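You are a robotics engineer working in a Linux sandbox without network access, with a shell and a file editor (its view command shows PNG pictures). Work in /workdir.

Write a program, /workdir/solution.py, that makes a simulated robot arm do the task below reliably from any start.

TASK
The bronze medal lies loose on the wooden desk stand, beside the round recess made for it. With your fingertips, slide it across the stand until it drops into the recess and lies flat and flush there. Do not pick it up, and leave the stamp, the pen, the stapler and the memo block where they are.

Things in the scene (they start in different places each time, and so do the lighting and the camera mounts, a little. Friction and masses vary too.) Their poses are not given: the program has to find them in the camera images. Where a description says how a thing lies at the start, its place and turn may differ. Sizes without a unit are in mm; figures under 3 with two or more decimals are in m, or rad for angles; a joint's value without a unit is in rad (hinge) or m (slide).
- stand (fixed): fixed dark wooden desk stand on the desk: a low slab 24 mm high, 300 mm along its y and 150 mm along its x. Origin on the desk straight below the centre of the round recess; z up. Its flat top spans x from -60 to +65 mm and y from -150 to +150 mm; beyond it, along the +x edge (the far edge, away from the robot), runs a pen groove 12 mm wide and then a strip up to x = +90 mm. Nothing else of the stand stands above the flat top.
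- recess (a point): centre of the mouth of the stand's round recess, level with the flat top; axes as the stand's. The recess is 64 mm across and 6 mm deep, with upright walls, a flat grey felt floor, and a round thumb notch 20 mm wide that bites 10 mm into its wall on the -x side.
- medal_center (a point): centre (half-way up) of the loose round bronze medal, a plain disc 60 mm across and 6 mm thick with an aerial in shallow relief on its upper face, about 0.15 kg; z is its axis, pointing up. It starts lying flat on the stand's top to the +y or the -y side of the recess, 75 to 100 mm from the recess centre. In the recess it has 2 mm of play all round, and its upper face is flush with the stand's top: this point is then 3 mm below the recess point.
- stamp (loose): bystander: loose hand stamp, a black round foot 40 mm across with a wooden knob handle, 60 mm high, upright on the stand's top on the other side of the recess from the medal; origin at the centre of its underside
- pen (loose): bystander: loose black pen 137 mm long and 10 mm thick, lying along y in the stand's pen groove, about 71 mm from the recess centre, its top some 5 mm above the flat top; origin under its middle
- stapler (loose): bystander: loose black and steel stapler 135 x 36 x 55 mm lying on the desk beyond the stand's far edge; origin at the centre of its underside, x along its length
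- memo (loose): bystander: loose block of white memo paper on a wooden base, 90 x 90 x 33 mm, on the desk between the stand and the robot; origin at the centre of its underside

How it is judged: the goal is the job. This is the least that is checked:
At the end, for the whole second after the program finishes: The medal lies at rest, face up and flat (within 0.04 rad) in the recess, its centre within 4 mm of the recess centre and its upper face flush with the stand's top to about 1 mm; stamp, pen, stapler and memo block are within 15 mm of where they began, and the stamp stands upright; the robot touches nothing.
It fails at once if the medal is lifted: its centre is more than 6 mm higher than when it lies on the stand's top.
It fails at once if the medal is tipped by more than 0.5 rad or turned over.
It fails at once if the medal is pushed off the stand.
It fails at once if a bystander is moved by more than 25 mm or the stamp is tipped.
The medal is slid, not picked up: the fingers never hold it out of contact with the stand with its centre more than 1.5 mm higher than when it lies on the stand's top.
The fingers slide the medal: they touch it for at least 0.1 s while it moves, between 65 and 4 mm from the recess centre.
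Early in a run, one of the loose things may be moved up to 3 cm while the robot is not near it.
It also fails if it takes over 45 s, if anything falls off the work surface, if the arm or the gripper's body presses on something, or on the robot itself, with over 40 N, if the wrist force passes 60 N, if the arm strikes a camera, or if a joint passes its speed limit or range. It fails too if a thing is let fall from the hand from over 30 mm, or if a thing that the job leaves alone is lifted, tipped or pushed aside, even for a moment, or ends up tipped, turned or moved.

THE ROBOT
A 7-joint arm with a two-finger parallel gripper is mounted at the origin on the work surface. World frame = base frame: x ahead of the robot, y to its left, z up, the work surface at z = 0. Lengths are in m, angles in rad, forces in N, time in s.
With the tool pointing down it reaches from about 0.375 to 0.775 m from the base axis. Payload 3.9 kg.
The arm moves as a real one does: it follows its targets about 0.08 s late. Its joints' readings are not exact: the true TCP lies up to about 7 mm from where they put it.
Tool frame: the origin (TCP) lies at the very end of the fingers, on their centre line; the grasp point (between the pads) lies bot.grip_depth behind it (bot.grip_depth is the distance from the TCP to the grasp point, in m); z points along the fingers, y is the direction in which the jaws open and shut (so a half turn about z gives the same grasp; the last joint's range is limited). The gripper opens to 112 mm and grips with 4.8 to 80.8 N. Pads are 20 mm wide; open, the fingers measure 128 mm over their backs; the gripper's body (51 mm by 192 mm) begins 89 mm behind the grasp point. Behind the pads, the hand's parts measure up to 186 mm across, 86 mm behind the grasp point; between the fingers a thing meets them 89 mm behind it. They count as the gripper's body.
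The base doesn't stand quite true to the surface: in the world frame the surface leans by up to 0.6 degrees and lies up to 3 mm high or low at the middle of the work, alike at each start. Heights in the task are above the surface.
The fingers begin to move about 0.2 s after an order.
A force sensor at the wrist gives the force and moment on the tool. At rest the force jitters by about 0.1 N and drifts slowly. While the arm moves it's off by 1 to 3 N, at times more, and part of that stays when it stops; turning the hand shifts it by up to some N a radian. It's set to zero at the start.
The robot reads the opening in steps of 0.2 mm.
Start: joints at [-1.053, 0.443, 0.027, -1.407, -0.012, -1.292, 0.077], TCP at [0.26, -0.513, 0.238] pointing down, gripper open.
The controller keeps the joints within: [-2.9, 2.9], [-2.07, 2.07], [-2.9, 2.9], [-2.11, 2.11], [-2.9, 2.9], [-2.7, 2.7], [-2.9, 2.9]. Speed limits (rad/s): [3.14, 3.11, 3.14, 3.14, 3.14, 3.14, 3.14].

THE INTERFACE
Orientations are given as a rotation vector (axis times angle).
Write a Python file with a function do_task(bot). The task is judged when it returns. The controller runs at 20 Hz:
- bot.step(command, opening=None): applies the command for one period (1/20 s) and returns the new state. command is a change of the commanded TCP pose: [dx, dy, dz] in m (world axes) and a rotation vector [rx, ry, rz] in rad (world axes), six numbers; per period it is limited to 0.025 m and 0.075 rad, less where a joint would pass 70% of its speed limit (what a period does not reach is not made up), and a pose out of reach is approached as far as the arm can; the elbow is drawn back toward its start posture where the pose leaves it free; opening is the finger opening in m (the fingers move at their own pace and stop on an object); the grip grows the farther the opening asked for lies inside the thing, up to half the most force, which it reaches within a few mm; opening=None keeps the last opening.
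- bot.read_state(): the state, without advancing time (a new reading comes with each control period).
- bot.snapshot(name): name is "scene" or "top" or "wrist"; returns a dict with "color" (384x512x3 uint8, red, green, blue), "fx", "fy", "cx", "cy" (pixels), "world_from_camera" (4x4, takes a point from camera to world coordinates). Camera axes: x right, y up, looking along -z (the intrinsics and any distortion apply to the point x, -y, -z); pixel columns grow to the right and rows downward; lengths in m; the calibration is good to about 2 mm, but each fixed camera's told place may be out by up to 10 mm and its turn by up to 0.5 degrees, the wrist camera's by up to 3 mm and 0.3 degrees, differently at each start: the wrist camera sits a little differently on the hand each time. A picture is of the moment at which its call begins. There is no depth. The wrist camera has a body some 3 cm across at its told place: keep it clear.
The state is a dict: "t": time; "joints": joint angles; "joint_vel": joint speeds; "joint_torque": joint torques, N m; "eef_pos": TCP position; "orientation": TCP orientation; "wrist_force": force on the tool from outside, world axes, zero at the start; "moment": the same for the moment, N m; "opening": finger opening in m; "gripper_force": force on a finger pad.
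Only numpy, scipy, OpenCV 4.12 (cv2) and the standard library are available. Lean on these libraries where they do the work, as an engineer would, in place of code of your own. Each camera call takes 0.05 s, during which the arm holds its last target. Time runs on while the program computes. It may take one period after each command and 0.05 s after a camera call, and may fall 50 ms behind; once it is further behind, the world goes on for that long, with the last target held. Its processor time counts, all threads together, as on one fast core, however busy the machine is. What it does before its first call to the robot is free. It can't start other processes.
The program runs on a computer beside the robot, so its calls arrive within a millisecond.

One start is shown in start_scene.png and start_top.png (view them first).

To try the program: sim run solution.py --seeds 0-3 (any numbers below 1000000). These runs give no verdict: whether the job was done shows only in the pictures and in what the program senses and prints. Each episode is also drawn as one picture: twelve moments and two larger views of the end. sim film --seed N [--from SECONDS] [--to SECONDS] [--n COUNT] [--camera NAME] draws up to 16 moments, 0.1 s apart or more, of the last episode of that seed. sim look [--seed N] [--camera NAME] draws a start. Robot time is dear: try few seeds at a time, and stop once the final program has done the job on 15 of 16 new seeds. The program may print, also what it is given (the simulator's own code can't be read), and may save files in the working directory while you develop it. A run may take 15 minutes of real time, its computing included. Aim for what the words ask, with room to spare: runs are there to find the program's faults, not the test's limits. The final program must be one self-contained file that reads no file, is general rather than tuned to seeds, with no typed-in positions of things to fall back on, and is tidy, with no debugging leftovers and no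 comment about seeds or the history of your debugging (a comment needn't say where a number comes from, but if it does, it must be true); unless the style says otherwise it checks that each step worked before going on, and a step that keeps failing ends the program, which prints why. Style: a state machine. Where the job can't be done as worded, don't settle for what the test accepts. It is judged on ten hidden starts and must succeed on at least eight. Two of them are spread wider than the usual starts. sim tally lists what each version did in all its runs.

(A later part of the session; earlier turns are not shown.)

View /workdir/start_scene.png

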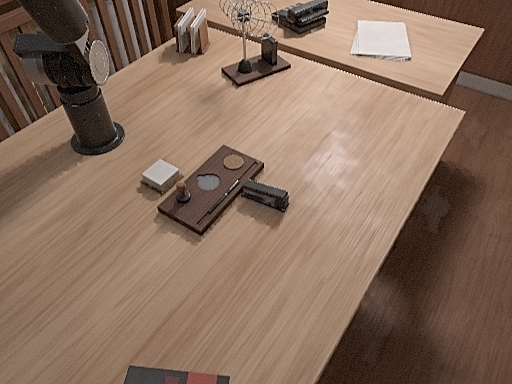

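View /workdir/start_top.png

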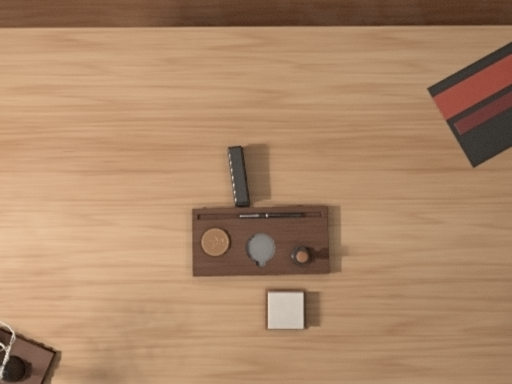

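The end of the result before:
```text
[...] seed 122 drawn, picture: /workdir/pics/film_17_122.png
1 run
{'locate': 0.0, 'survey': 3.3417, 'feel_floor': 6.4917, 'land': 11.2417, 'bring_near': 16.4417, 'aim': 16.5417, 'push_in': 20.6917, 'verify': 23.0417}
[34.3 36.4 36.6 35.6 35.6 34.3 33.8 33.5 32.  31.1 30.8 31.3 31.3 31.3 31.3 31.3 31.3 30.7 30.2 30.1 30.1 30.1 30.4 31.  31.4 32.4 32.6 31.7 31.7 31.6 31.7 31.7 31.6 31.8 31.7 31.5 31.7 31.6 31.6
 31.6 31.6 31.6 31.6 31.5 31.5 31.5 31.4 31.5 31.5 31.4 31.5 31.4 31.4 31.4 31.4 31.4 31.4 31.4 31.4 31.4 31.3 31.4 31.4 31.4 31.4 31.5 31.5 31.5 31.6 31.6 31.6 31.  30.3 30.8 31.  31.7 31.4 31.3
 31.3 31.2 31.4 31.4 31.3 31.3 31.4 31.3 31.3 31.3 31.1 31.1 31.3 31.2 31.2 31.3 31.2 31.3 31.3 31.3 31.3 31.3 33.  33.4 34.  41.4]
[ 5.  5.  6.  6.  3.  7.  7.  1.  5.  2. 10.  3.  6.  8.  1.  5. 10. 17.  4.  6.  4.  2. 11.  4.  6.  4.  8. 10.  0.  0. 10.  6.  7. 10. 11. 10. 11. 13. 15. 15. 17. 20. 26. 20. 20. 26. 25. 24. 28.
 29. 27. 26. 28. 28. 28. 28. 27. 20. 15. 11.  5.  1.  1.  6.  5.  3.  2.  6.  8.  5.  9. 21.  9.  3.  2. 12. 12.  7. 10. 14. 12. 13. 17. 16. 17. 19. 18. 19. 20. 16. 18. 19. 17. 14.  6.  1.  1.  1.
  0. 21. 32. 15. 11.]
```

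```bash
cd /workdir; sed -n '1,62p;160,500p' solution.py
```

```text
"""Slide the bronze medal across the desk stand into its recess.

The two fingertips, a little apart and just above the stand, cradle the medal's
rim and push it. The top camera finds the stand, the wrist camera aims the push,
and the wrist force sensor gives the heights and shows that the medal ends flush.
"""
from collections import Counter, deque, namedtuple
from enum import Enum, auto

import cv2
import numpy as np
from scipy.ndimage import gaussian_filter1d
from scipy.optimize import least_squares
from scipy.spatial.transform import Rotation

# The things (m); x and y are the stand's axes, from the recess centre.
STAND_HEIGHT = 0.024
STAND_X = (-0.060, 0.090)
STAND_HALF_Y = 0.150
FLAT_TOP_END_X = 0.065
MEDAL_RADIUS = 0.030
RECESS_RADIUS = 0.032
THICKNESS = 0.006            # of the medal, and the depth of the recess

# The robot (m, rad, s, N).
PERIOD = 0.05
WORKSPACE_MIDDLE = np.array([0.575, 0.0])
PAD_HALF_WIDTH = 0.010
HEIGHT_DOUBT = 0.014         # how far off a height may be before it has been felt
SERVO_GAIN = 0.8
DRIFT_GAIN = 0.025
TURN_SPEED = 0.85
SKIM_ACCELERATION = 0.012
SKIM_BRAKING = 0.05
TOUCH_SPEED = 0.006
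TOUCH_FORCE = 3.0
BLOCKED_FORCE = 10.0

# The push (m, rad, s).
PROBE_OPENING = 0.006
PUSH_OPENING = 0.034
SURVEY_HEIGHT = 0.095        # heights of the fingertips above the stand's top
HOVER_HEIGHT = 0.018
PUSH_HEIGHT = 0.0019
LANDING_GAP = 0.011          # between the fingers and the medal as they come down
AIMING_DISTANCE = 0.030      # the push pauses this far from the recess centre
OVERTRAVEL = 0.003
MAX_SKEW = np.radians(22)    # between the hand's heading and the push
MAX_TURN = np.radians(15)    # preferred limit between the heading and the stand's length
CENTRE_TOLERANCE = 0.006     # as seen; the medal can only lie flush inside the recess
FLUSH_TOLERANCE = 0.001
MAX_FAILURES = 3
LATEST_STEP_START = 37.0


class StepFailed(Exception):
    """A step did not work; `resume` is the state to try next (default: the same)."""

    def __init__(self, why, resume=None):
        super().__init__(why)
        self.resume = resume

    score[np.linalg.norm(xy - near, axis=-1) > reach] = -np.inf
    if allowed is not None:
        score[~allowed(xy)] = -np.inf
    centre = xy.reshape(-1, 2)[score.argmax()]
    for _ in range(2):
        centre, radius, seen = fit_rim(shot, disc, z, centre)
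    if seen < disc.min_rim or abs(radius - disc.radius) > 0.004:
        raise StepFailed(f"the {disc.name} is not clearly in view")
    return centre


# ------------------------------------------------------------------ motion

class Arm:
    """Moves the hand pointing down, through poses (x, y, z, heading).

    The heading is the direction of the tool's x axis, the side the wrist camera is on.
    """

    def __init__(self, bot):
        self.bot = bot
        self.state = bot.read_state()
        self.opening = None
        heading = Rotation.from_rotvec(self.state["orientation"]).as_euler("ZYX")[0]
        self.commanded = np.append(self.position, heading)
        self.drift = np.zeros(3)
        self.goals = deque([self.commanded] * 3, maxlen=3)

    @property
    def position(self):
        return np.array(self.state["eef_pos"])

    @property
    def force(self):
        return np.array(self.state["wrist_force"])

    @property
    def heading(self):
        return self.goals[-1][3]

    def step(self, goal):
        """One period toward `goal`, with feedback against the joints' friction."""
        due = (self.goals[0][:3] + self.goals[1][:3]) / 2      # allows for the arm's lag
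        error = np.clip(due - self.position, -0.003, 0.003)
        if np.linalg.norm(goal[:3] - due) < 0.002:             # the drift shows only when slow
            self.drift += DRIFT_GAIN * error
        target = goal + np.append(SERVO_GAIN * error + self.drift, 0)
        change = target - self.commanded
        self.commanded = target
        self.goals.append(goal)
        self.state = self.bot.step(np.r_[change[:3], 0, 0, change[3]], self.opening)

    def hold(self, periods):
        for _ in range(periods):
            self.step(self.goals[-1])

    def stop_here(self):
        self.goals.extend([np.append(self.position, self.heading)] * 3)

    def move(self, xy, z, heading=None, speed=0.15, guarded=False, settle=4):
        """Go straight to a pose. Returns False if a guarded move was stopped by a force."""
        start = self.goals[-1]
        change = np.r_[xy, z, self.heading if heading is None else heading] - start
        duration = max(np.linalg.norm(change[:3]) / speed, abs(change[3]) / TURN_SPEED, 0.35)
        free_force = self.force
        for phase in np.linspace(0, 1, int(np.ceil(duration / PERIOD)) + 1)[1:]:
            self.step(start + change * phase ** 2 * (3 - 2 * phase))
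            if guarded and np.linalg.norm(self.force - free_force) > BLOCKED_FORCE:
                self.stop_here()
                return False
        self.hold(settle)
        if settle and np.linalg.norm(self.goals[-1][:3] - self.position) > 0.006:
            # The controller drops what it can't follow: count on from where the arm is.
            self.stop_here()
            self.commanded = self.goals[-1]
            self.drift = np.zeros(3)
            raise StepFailed("the arm did not get where it was sent")
        return True

    def skim(self, xy, z, heading, speed):
        """Go to a pose just above a surface. Returns False if something blocks the way.

        A joint that reverses sticks for a moment while the others go on, which raises
        or dips the fingertips; so the pace builds up gently and drops when they stray.
        """
        start = self.goals[-1]
        change = np.r_[xy, z, heading] - start
        length = np.linalg.norm(change[:3])
        deadline = self.state["t"] + length / speed + 6
        free_force = self.force
        left, pace = length, 0.0
        while left > 0:
            stray = abs(self.position[2] - self.goals[-1][2])
            pace = min(pace + SKIM_ACCELERATION * PERIOD,
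                       np.interp(stray, [0.0004, 0.001], [speed, 0.0015]),
                       np.sqrt(2 * SKIM_BRAKING * left))
            left = max(left - pace * PERIOD, 0)
            self.step(start + change * (1 - left / length))
            if np.linalg.norm(self.force - free_force) > BLOCKED_FORCE or self.state["t"] > deadline:
                self.stop_here()
                return False
        self.hold(4)
        return True

    def settle_height(self):
        """Wait for the height to stay close to its goal. Returns whether it did."""
        errors = deque([np.inf], maxlen=4)
        for _ in range(40):
            self.hold(1)
            errors.append(abs(self.position[2] - self.goals[-1][2]))
            if max(errors) < 0.0007:
                return True
        return False

    def rise_to(self, z):
        if self.goals[-1][2] < z:
            self.move(self.goals[-1][:2], z, speed=0.06, settle=0)

    def feel_down(self, lowest):
        """Lower the fingertips until they touch. Returns the height, or None at `lowest`."""
        recent = deque([self.force[2]], maxlen=20)
        while self.goals[-1][2] > lowest:
            self.step(self.goals[-1] - [0, 0, TOUCH_SPEED * PERIOD, 0])
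            threshold = np.median(recent) + TOUCH_FORCE
            if self.force[2] > threshold:
                self.hold(1)
                if self.force[2] > threshold:
                    self.stop_here()
                    return self.position[2]
            recent.append(self.force[2])
        return None


# ----------------------------------------------------------- state machine

class State(Enum):
    LOCATE = auto()
    SURVEY = auto()
    FEEL_FLOOR = auto()
    LAND = auto()
    BRING_NEAR = auto()
    AIM = auto()
    PUSH_IN = auto()
    VERIFY = auto()
    DONE = auto()
    FAILED = auto()


class MedalTask:
    """Each state's method does one step, checks it and returns the next state."""

    def __init__(self, bot):
        self.bot = bot
        self.arm = Arm(bot)
        self.recess = None
        self.medal = None
        self.stand_yaw = None
        self.lengthwise = None        # heading along the stand, from the medal's end
        self.top = STAND_HEIGHT       # the stand's top at the recess, as the arm reads it
        self.slope = np.zeros(2)
        # Where the cradled medal's centre lies: ahead of and to the left of the TCP.
        self.cradle = np.array([PAD_HALF_WIDTH + np.sqrt(MEDAL_RADIUS ** 2 - PUSH_OPENING ** 2 / 4), 0])

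    def run(self):
        steps = {State.LOCATE: self.locate, State.SURVEY: self.survey,
                 State.FEEL_FLOOR: self.feel_floor, State.LAND: self.land,
                 State.BRING_NEAR: self.bring_near, State.AIM: self.aim,
                 State.PUSH_IN: self.push_in, State.VERIFY: self.verify}
        failures = Counter()
        state = State.LOCATE
        while state in steps:
            if self.bot.read_state()["t"] > LATEST_STEP_START:
                print(f"Giving up: no time left for {state.name}.")
                break
            try:
                state = steps[state]()
            except StepFailed as failure:
                failures[state] += 1
                print(f"{state.name} failed: {failure}.")
                if failures[state] < MAX_FAILURES:
                    state = failure.resume or state
                else:
                    print(f"Giving up: {state.name} failed {MAX_FAILURES} times.")
                    state = State.FAILED
        self.arm.rise_to(self.top + 0.05)
        self.arm.hold(4)

    # Helpers

    def top_at(self, xy):
        return self.top + self.slope @ (xy - self.recess)

    def on_flat_top(self, xy):
        local = turned(xy - self.recess, -self.stand_yaw)
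        return ((local[..., 0] > STAND_X[0]) & (local[..., 0] < FLAT_TOP_END_X)
                & (np.abs(local[..., 1]) < STAND_HALF_Y))

    def see_medal(self, shot, near, reach):
        self.medal = find_disc(shot, MEDAL, self.top_at(near) + THICKNESS, near, reach, self.on_flat_top)

    def see_recess(self, shot, reach):
        self.recess = find_disc(shot, RECESS, self.top - THICKNESS, self.recess, reach)

    def distance_left(self):
        return np.linalg.norm(self.recess - self.medal)

    def bearing(self):
        """Angle from the stand's length to the line from the medal to the recess."""
        ahead, left = turned(self.recess - self.medal, -self.lengthwise)
        return np.arctan2(left, ahead)

    def landing_pose(self):
        """Behind the medal, as square to the stand as the cradle allows: that clears the pen."""
        bearing = self.bearing()
        turn = np.clip(bearing - np.clip(bearing, -MAX_SKEW, MAX_SKEW), -2 * MAX_TURN, 2 * MAX_TURN)
        heading = self.lengthwise + turn
        return self.medal - turned(self.cradle + [LANDING_GAP, 0], heading), heading

    def push_to(self, medal_goal, heading, speed):
        xy = medal_goal - turned(self.cradle, heading)
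        return self.arm.skim(xy, self.top_at(xy) + PUSH_HEIGHT, heading, speed)

    def back_off(self):
        """Let go of the medal's rim before rising, so that it can't be dragged up."""
        xy = self.arm.position[:2] - 0.005 * unit(self.arm.heading)
        self.arm.move(xy, self.top_at(xy) + THICKNESS / 2, settle=0)
        self.arm.rise_to(self.top + HOVER_HEIGHT)

    # States

    def locate(self):
        """Find the stand, the recess and the medal in the top camera."""
        shot = self.bot.snapshot("top")
        self.recess, self.stand_yaw = find_stand(shot)
        self.see_recess(shot, 0.02)
        self.see_medal(shot, self.recess, STAND_HALF_Y)
        side = np.sign(turned(self.medal - self.recess, -self.stand_yaw)[1])
        self.lengthwise = self.stand_yaw - side * np.pi / 2
        return State.SURVEY

    def survey(self):
        """Look at the medal and the recess from above with the wrist camera."""
        self.arm.opening = PROBE_OPENING
        self.arm.rise_to(self.top + SURVEY_HEIGHT)
        self.arm.move(self.medal - MEDAL_RADIUS * unit(self.lengthwise), self.top + SURVEY_HEIGHT,
                      self.lengthwise, speed=0.25)
        shot = self.bot.snapshot("wrist")
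        self.see_recess(shot, 0.03)
        self.see_medal(shot, self.medal, 0.06)
        return State.FEEL_FLOOR

    def feel_floor(self):
        """Touch the recess's floor, which gives the height of the stand's top there."""
        floor = STAND_HEIGHT - THICKNESS
        self.arm.move(self.recess, STAND_HEIGHT + THICKNESS + HEIGHT_DOUBT, settle=0)
        self.arm.move(self.recess, floor + HEIGHT_DOUBT, speed=0.05, guarded=True)
        height = self.arm.feel_down(floor - HEIGHT_DOUBT)
        if height is None or height > floor + HEIGHT_DOUBT:
            raise StepFailed("the recess's floor is not where it should be", State.SURVEY)
        self.top = height + THICKNESS
        return State.LAND

    def land(self):
        """Bring the fingertips down behind the medal, to just above the stand."""
        hover = self.top + HOVER_HEIGHT
        self.arm.rise_to(hover)
        self.arm.opening = PUSH_OPENING
        for _ in range(3):
            xy, heading = self.landing_pose()
            self.arm.move(xy, hover, heading)
            self.see_medal(self.bot.snapshot("wrist"), self.medal, 0.04)
            if np.linalg.norm(self.landing_pose()[0] - xy) < 0.004:
                break
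        else:
            raise StepFailed("the medal is not seen in a steady place")
        xy, heading = self.landing_pose()
        expected = self.top_at(xy)
        if not self.arm.move(xy, expected + 0.005, heading, speed=0.03, guarded=True):
            raise StepFailed("something is under the fingers")
        # Nothing is felt if the fingers come down beyond the stand's end.
        height = self.arm.feel_down(expected - 0.005)
        if height is not None:
            if height > expected + 0.004:
                raise StepFailed("something is under the fingers")
            away = xy - self.recess
            self.slope = (height - self.top) * away / (away @ away)
        # Friction holds the joints against so small a rise, so lift well clear first.
        self.arm.move(xy, self.top_at(xy) + THICKNESS)
        self.arm.move(xy, self.top_at(xy) + PUSH_HEIGHT, speed=0.008, settle=0)
        if not self.arm.settle_height():
            raise StepFailed("the fingertips do not settle at the pushing height")
        return State.BRING_NEAR if self.distance_left() > AIMING_DISTANCE / 2 else State.PUSH_IN

    def bring_near(self):
        """Cradle the medal and slide it most of the way, turning the hand into the push."""
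        bearing = self.bearing()
        remaining = min(AIMING_DISTANCE, self.distance_left() - 0.005)
        goal = self.recess - remaining * unit(self.lengthwise + bearing)
        limit = max(MAX_TURN, abs(self.arm.heading - self.lengthwise))
        arrived = self.push_to(goal, self.lengthwise + np.clip(bearing, -limit, limit), speed=0.028)
        self.medal = self.arm.position[:2] + turned(self.cradle, self.arm.heading)
        if not arrived:
            self.back_off()
            raise StepFailed("the push was blocked", State.LAND)
        return State.AIM

    def aim(self):
        """Measure the medal and the recess in one picture, so that camera errors cancel."""
        self.arm.hold(2)
        shot = self.bot.snapshot("wrist")
        self.see_medal(shot, self.medal, 0.06)
        self.see_recess(shot, 0.008)
        cradle = turned(self.medal - self.arm.position[:2], -self.arm.heading)
        if np.linalg.norm(cradle - self.cradle) > 0.009:
            self.back_off()
            raise StepFailed("the medal has left the fingers", State.LAND)
        self.cradle = cradle
        return State.PUSH_IN

    def push_in(self):
        """Push until the medal drops; the fingertips then pass over its edge."""
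        goal = self.recess + OVERTRAVEL * unit(self.lengthwise + self.bearing())
        if not self.push_to(goal, self.arm.heading, speed=0.018):
            print("The medal met resistance at the recess.")
        self.back_off()
        return State.VERIFY

    def verify(self):
        """See that the medal is centred and feel that its face is flush."""
        self.arm.opening = PROBE_OPENING
        self.arm.hold(3)
        self.medal = find_disc(self.bot.snapshot("wrist"), MEDAL, self.top, self.recess, 0.04)
        offset = self.distance_left()
        if offset > CENTRE_TOLERANCE:
            raise StepFailed(f"the medal is {offset * 1000:.1f} mm off the recess centre", State.LAND)
        self.arm.move(self.recess, self.top + 2 * THICKNESS, speed=0.08, settle=0)
        self.arm.move(self.recess, self.top + THICKNESS, guarded=True)
        height = self.arm.feel_down(self.top - THICKNESS / 2)
        if height is None or abs(height - self.top) > FLUSH_TOLERANCE:
            raise StepFailed("the medal's face is not flush", State.LAND)
        print(f"The medal is in: seen {offset * 1000:.1f} mm off centre, "
```

```bash
cd /workdir; python3 - <<'E'
s=open('solution.py').read()
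s=s.replace("""        self.see_recess(shot, 0.03)
""","""        rough = self.recess
        self.see_recess(shot, 0.05)
        self.medal = self.medal + self.recess - rough
""")
s=s.replace("""        self.arm.move(self.recess, STAND_HEIGHT + THICKNESS + HEIGHT_DOUBT, settle=0)
        self.arm.move(self.recess, floor + HEIGHT_DOUBT, speed=0.05, guarded=True)
""","""        # Keep to the far side if the medal overhangs the recess.
        shift = np.clip(MEDAL_RADIUS + 2 * PAD_HALF_WIDTH - self.distance_left(), 0, 0.013)
        xy = self.recess + shift * unit(self.lengthwise + self.bearing())
        self.arm.move(xy, STAND_HEIGHT + THICKNESS + HEIGHT_DOUBT, settle=0)
        self.arm.move(xy, floor + HEIGHT_DOUBT, speed=0.05, guarded=True)
""")
s=s.replace("# The push (m, rad, s).","# The job (m, rad, s).")
open('solution.py','w').write(s)
E
sim run solution.py --seeds 2000-2003
```

```text
seed 2000: ran (25.67 s, 0.17 s of it while the program computed)
  peaks (forces smoothed over 0.04 s; joint_speed as a share of its limit): {'wrist_N': 18.43, 'joint_speed': 0.25}
  printed:
    The medal is in: seen 0.7 mm off centre, felt -0.0 mm from flush.
seed 2001: ran (22.87 s, 0.17 s of it while the program computed)
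  peaks (forces smoothed over 0.04 s; joint_speed as a share of its limit): {'wrist_N': 19.27, 'joint_speed': 0.28}
  printed:
    The medal is in: seen 2.2 mm off centre, felt -0.0 mm from flush.
seed 2002: ran (27.18 s, 0.18 s of it while the program computed)
  peaks (forces smoothed over 0.04 s; joint_speed as a share of its limit): {'wrist_N': 17.38, 'joint_speed': 0.38}
  printed:
    The medal is in: seen 0.8 mm off centre, felt -0.1 mm from flush.
seed 2003: ran (25.67 s, 0.32 s of it while the program computed)
  peaks (forces smoothed over 0.04 s; joint_speed as a share of its limit): {'wrist_N': 15.4, 'joint_speed': 0.25}
  printed:
    The medal is in: seen 0.0 mm off centre, felt -0.1 mm from flush.
seed 2000 drawn, picture: /workdir/pics/film_21_2000.png
seed 2001 drawn, picture: /workdir/pics/film_21_2001.png
seed 2002 drawn, picture: /workdir/pics/film_21_2002.png
seed 2003 drawn, picture: /workdir/pics/film_21_2003.png
4 run
```

View /workdir/pics/film_21_2002.png

```bash
cd /workdir; sim run solution.py --seeds 2004-2009
```

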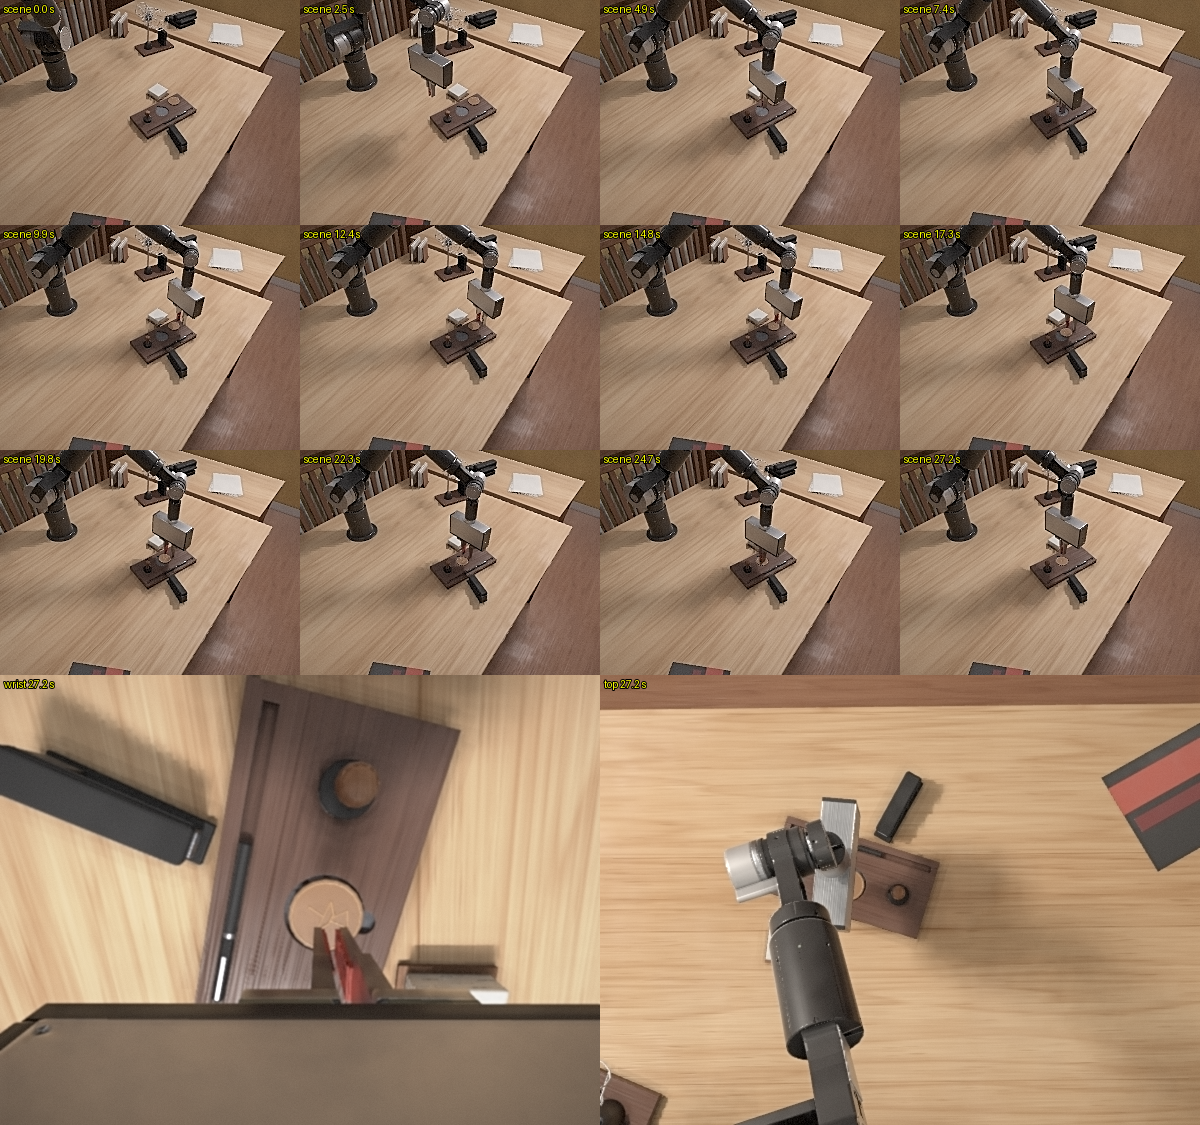

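```text
seed 2004: ran (23.35 s, 0.1 s of it while the program computed)
  peaks (forces smoothed over 0.04 s; joint_speed as a share of its limit): {'wrist_N': 17.41, 'joint_speed': 0.35}
  printed:
    The medal is in: seen 1.7 mm off centre, felt -0.1 mm from flush.
seed 2005: ran (25.35 s, 0.25 s of it while the program computed)
  peaks (forces smoothed over 0.04 s; joint_speed as a share of its limit): {'wrist_N': 17.72, 'joint_speed': 0.25}
  printed:
    The medal is in: seen 0.2 mm off centre, felt -0.0 mm from flush.
seed 2006: ran (25.91 s, 0.26 s of it while the program computed)
  peaks (forces smoothed over 0.04 s; joint_speed as a share of its limit): {'wrist_N': 18.79, 'joint_speed': 0.24}
  printed:
    The medal is in: seen 0.4 mm off centre, felt -0.1 mm from flush.
seed 2007: ran (24.77 s, 0.17 s of it while the program computed)
  peaks (forces smoothed over 0.04 s; joint_speed as a share of its limit): {'wrist_N': 20.0, 'joint_speed': 0.26}
  printed:
    The medal is in: seen 0.4 mm off centre, felt -0.0 mm from flush.
seed 2008: ran (24.84 s, 0.14 s of it while the program computed)
  peaks (forces smoothed over 0.04 s; joint_speed as a share of its limit): {'wrist_N': 19.57, 'joint_speed': 0.41}
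  printed:
    The medal is in: seen 2.4 mm off centre, felt +0.0 mm from flush.
seed 2009: ran (25.25 s, 0.2 s of it while the program computed)
  peaks (forces smoothed over 0.04 s; joint_speed as a share of its limit): {'wrist_N': 16.58, 'joint_speed': 0.25}
  printed:
    The medal is in: seen 0.6 mm off centre, felt -0.0 mm from flush.
seed 2004 drawn, picture: /workdir/pics/film_27_2004.png
seed 2005 drawn, picture: /workdir/pics/film_27_2005.png
seed 2006 drawn, picture: /workdir/pics/film_27_2006.png
seed 2007 drawn, picture: /workdir/pics/film_27_2007.png
seed 2008 drawn, picture: /workdir/pics/film_27_2008.png
seed 2009 drawn, picture: /workdir/pics/film_27_2009.png
6 run
```

```bash
cd /workdir; sim run solution.py --seeds 2010-2015; sim tally; python3 -c "
import cv2,glob,numpy as np
F=[cv2.imread(glob.glob(f'pics/film_*_{s}.png')[0]) for s in range(2000,2016)]
T=[cv2.resize(f[675:1020,:600],(400,230),interpolation=cv2.INTER_AREA) for f in F]
cv2.imwrite('m.png',np.vstack([np.hstack(T[i:i+4]) for i in range(0,16,4)]))
T=[cv2.resize(np.hstack([f[60:180,70:230],f[510:630,970:1130]]),None,fx=1.5,fy=1.5,interpolation=cv2.INTER_CUBIC) for f in F]
cv2.imwrite('m2.png',np.vstack([np.hstack(T[i:i+4]) for i in range(0,16,4)]))"
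```

View /workdir/m.png

View /workdir/m2.png

```text
seed 2010: ran (24.08 s, 0.13 s of it while the program computed)
  peaks (forces smoothed over 0.04 s; joint_speed as a share of its limit): {'wrist_N': 11.17, 'joint_speed': 0.18}
  printed:
    The medal is in: seen 0.2 mm off centre, felt +0.0 mm from flush.
seed 2011: ran (25.51 s, 0.21 s of it while the program computed)
  peaks (forces smoothed over 0.04 s; joint_speed as a share of its limit): {'wrist_N': 13.02, 'joint_speed': 0.25}
  printed:
    The medal is in: seen 0.5 mm off centre, felt -0.0 mm from flush.
seed 2012: ran (25.16 s, 0.11 s of it while the program computed)
  peaks (forces smoothed over 0.04 s; joint_speed as a share of its limit): {'wrist_N': 15.81, 'joint_speed': 0.26}
  printed:
    The medal is in: seen 0.7 mm off centre, felt -0.1 mm from flush.
seed 2013: ran (23.73 s, 0.28 s of it while the program computed)
  peaks (forces smoothed over 0.04 s; joint_speed as a share of its limit): {'wrist_N': 9.82, 'joint_speed': 0.28}
  printed:
    The medal is in: seen 1.6 mm off centre, felt -0.0 mm from flush.
seed 2014: ran (25.49 s, 0.19 s of it while the program computed)
  peaks (forces smoothed over 0.04 s; joint_speed as a share of its limit): {'wrist_N': 8.53, 'joint_speed': 0.22}
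  printed:
    The medal is in: seen 0.4 mm off centre, felt +0.0 mm from flush.
seed 2015: ran (24.74 s, 0.24 s of it while the program computed)
  peaks (forces smoothed over 0.04 s; joint_speed as a share of its limit): {'wrist_N': 21.65, 'joint_speed': 0.27}
  printed:
    The medal is in: seen 0.9 mm off centre, felt -0.1 mm from flush.
seed 2010 drawn, picture: /workdir/pics/film_33_2010.png
seed 2011 drawn, picture: /workdir/pics/film_33_2011.png
seed 2012 drawn, picture: /workdir/pics/film_33_2012.png
seed 2013 drawn, picture: /workdir/pics/film_33_2013.png
seed 2014 drawn, picture: /workdir/pics/film_33_2014.png
seed 2015 drawn, picture: /workdir/pics/film_33_2015.png
6 run
versions 1-1: 1 runs
version 2, probe.py: 1 runs, on seeds 6; peak wrist force 7 N, highest fall 0 mm, largest shift of a thing to be left alone 0 mm
version 3, dev.py: 1 runs, on seeds 1; peak wrist force 18 N, highest fall 0 mm, largest shift of a thing to be left alone 0 mm
version 4, probe.py: 1 runs, on seeds 1; peak wrist force 6 N, highest fall 0 mm, largest shift of a thing to be left alone 0 mm
version 5, dev.py: 3 runs, on seeds 2,5-6; peak wrist force 16 N, highest fall 0 mm, largest shift of a thing to be left alone 0 mm
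version 6, probe.py: 1 runs, on seeds 5; peak wrist force 1 N, highest fall 0 mm, largest shift of a thing to be left alone 0 mm
version 7, dev.py: 3 runs, on seeds 112,114,130; peak wrist force 18 N, highest fall 1 mm, largest shift of a thing to be left alone 0 mm
version 8, f1.py: 1 runs, on seeds 103; peak wrist force 10 N, highest fall 0 mm, largest shift of a thing to be left alone 0 mm
version 9, f2.py: 1 runs, on seeds 117; peak wrist force 17 N, highest fall 0 mm, largest shift of a thing to be left alone 0 mm
version 10, f2.py: 1 runs, on seeds 117; peak wrist force 15 N, highest fall 0 mm, largest shift of a thing to be left alone 0 mm
version 11, dev.py: 2 runs, on seeds 122,125; peak wrist force 17 N, highest fall 0 mm, largest shift of a thing to be left alone 0 mm
version 12, dev.py: 1 runs, on seeds 122; peak wrist force 11 N, highest fall 0 mm, largest shift of a thing to be left alone 0 mm
version 13, solution.py as it stands: 16 runs, on seeds 2000-2015; peak wrist force 22 N, highest fall 1 mm, largest shift of a thing to be left alone 0 mm
```

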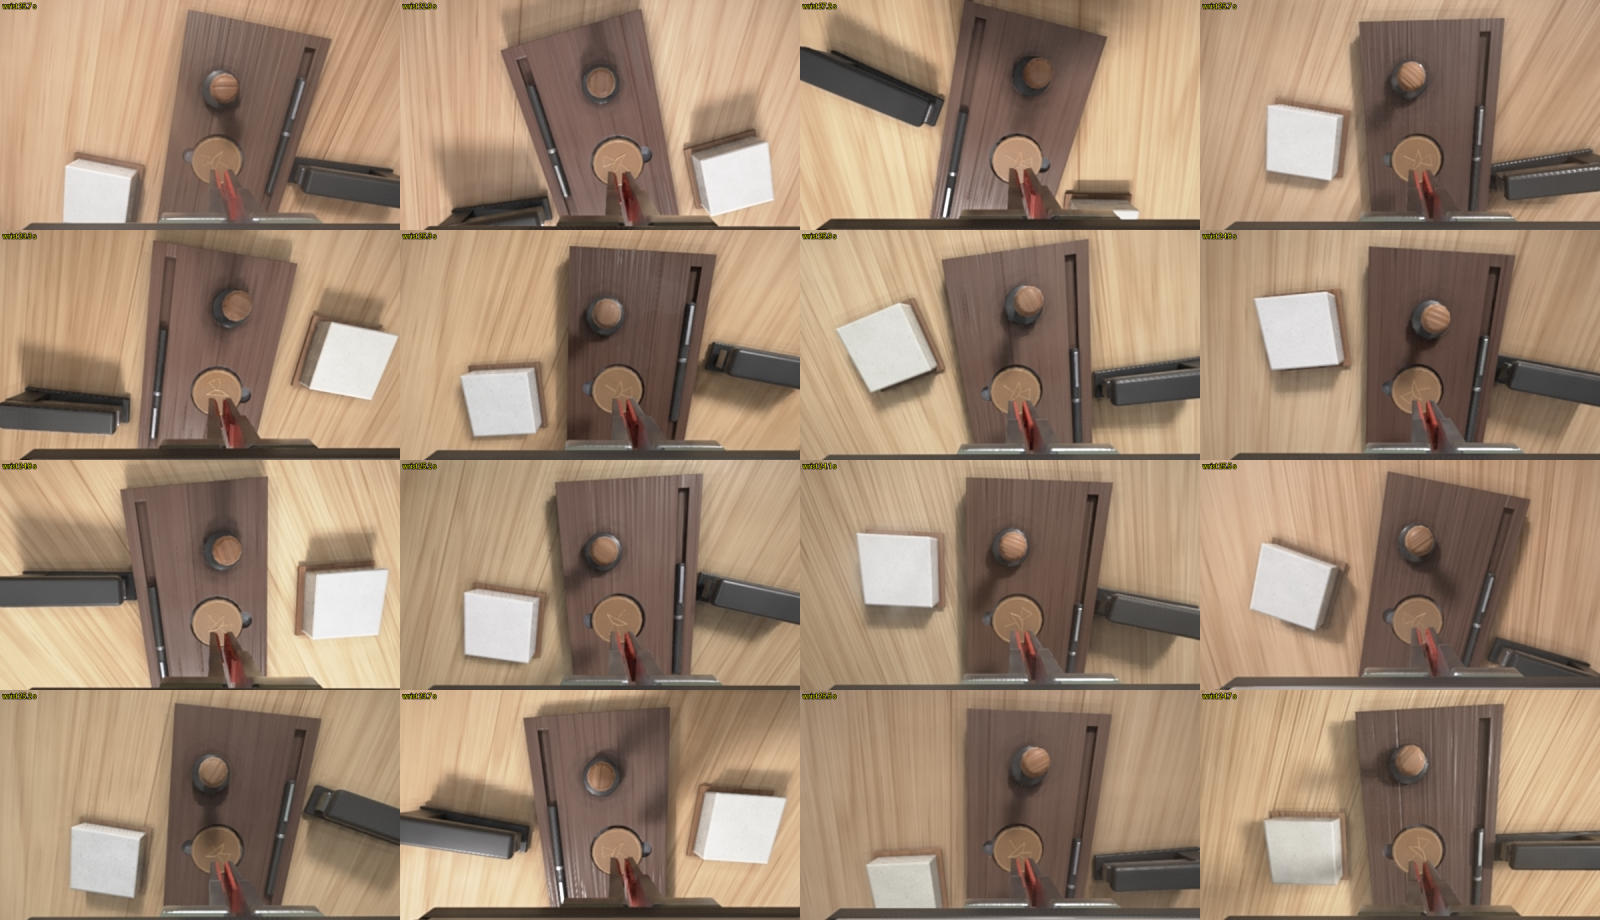

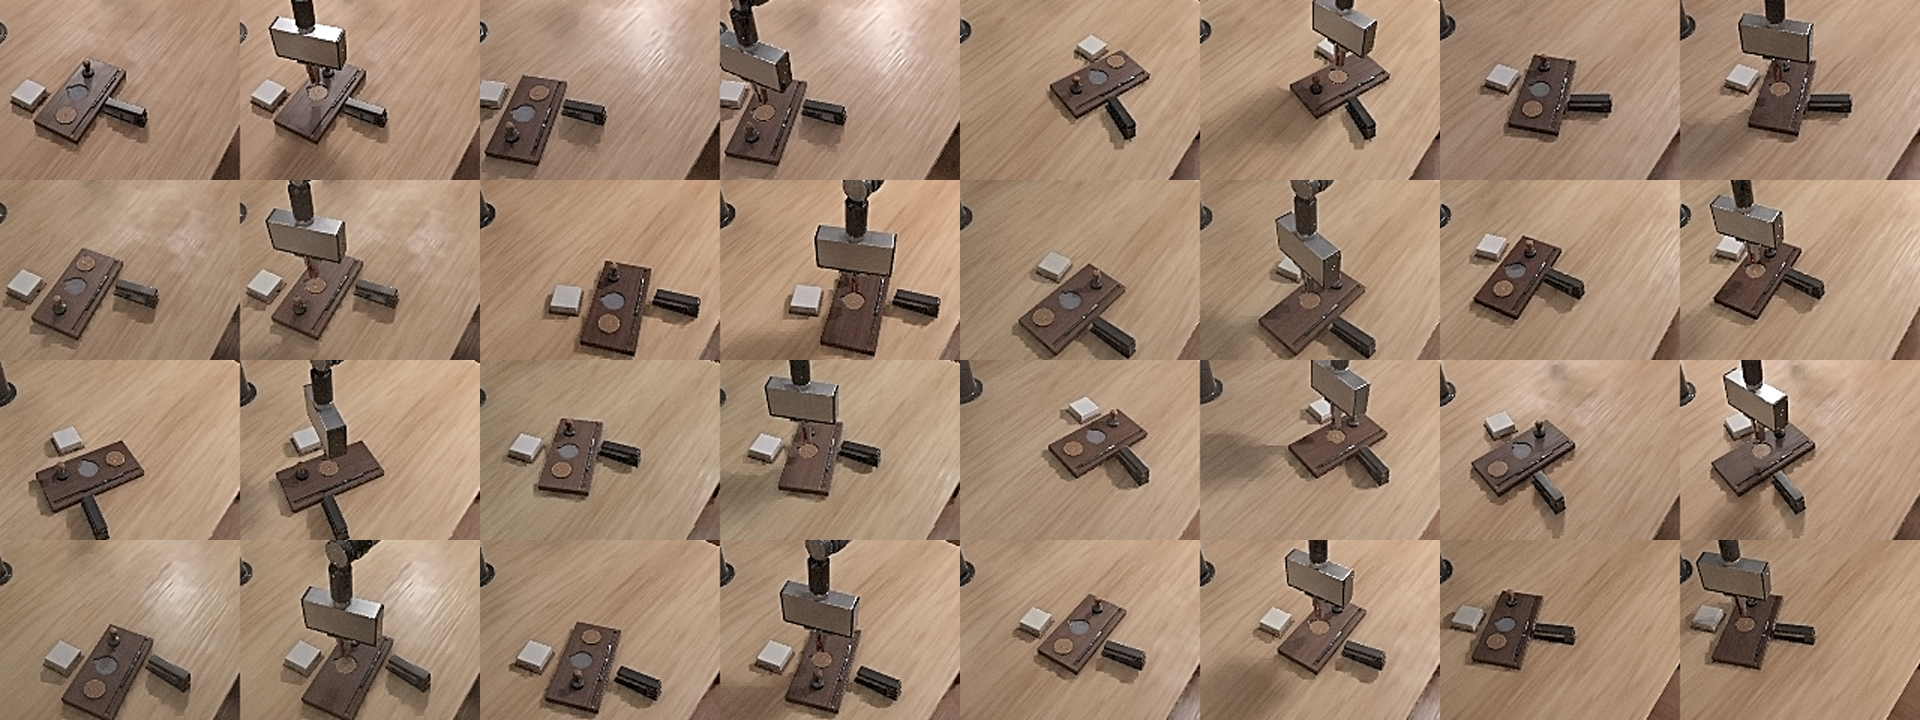

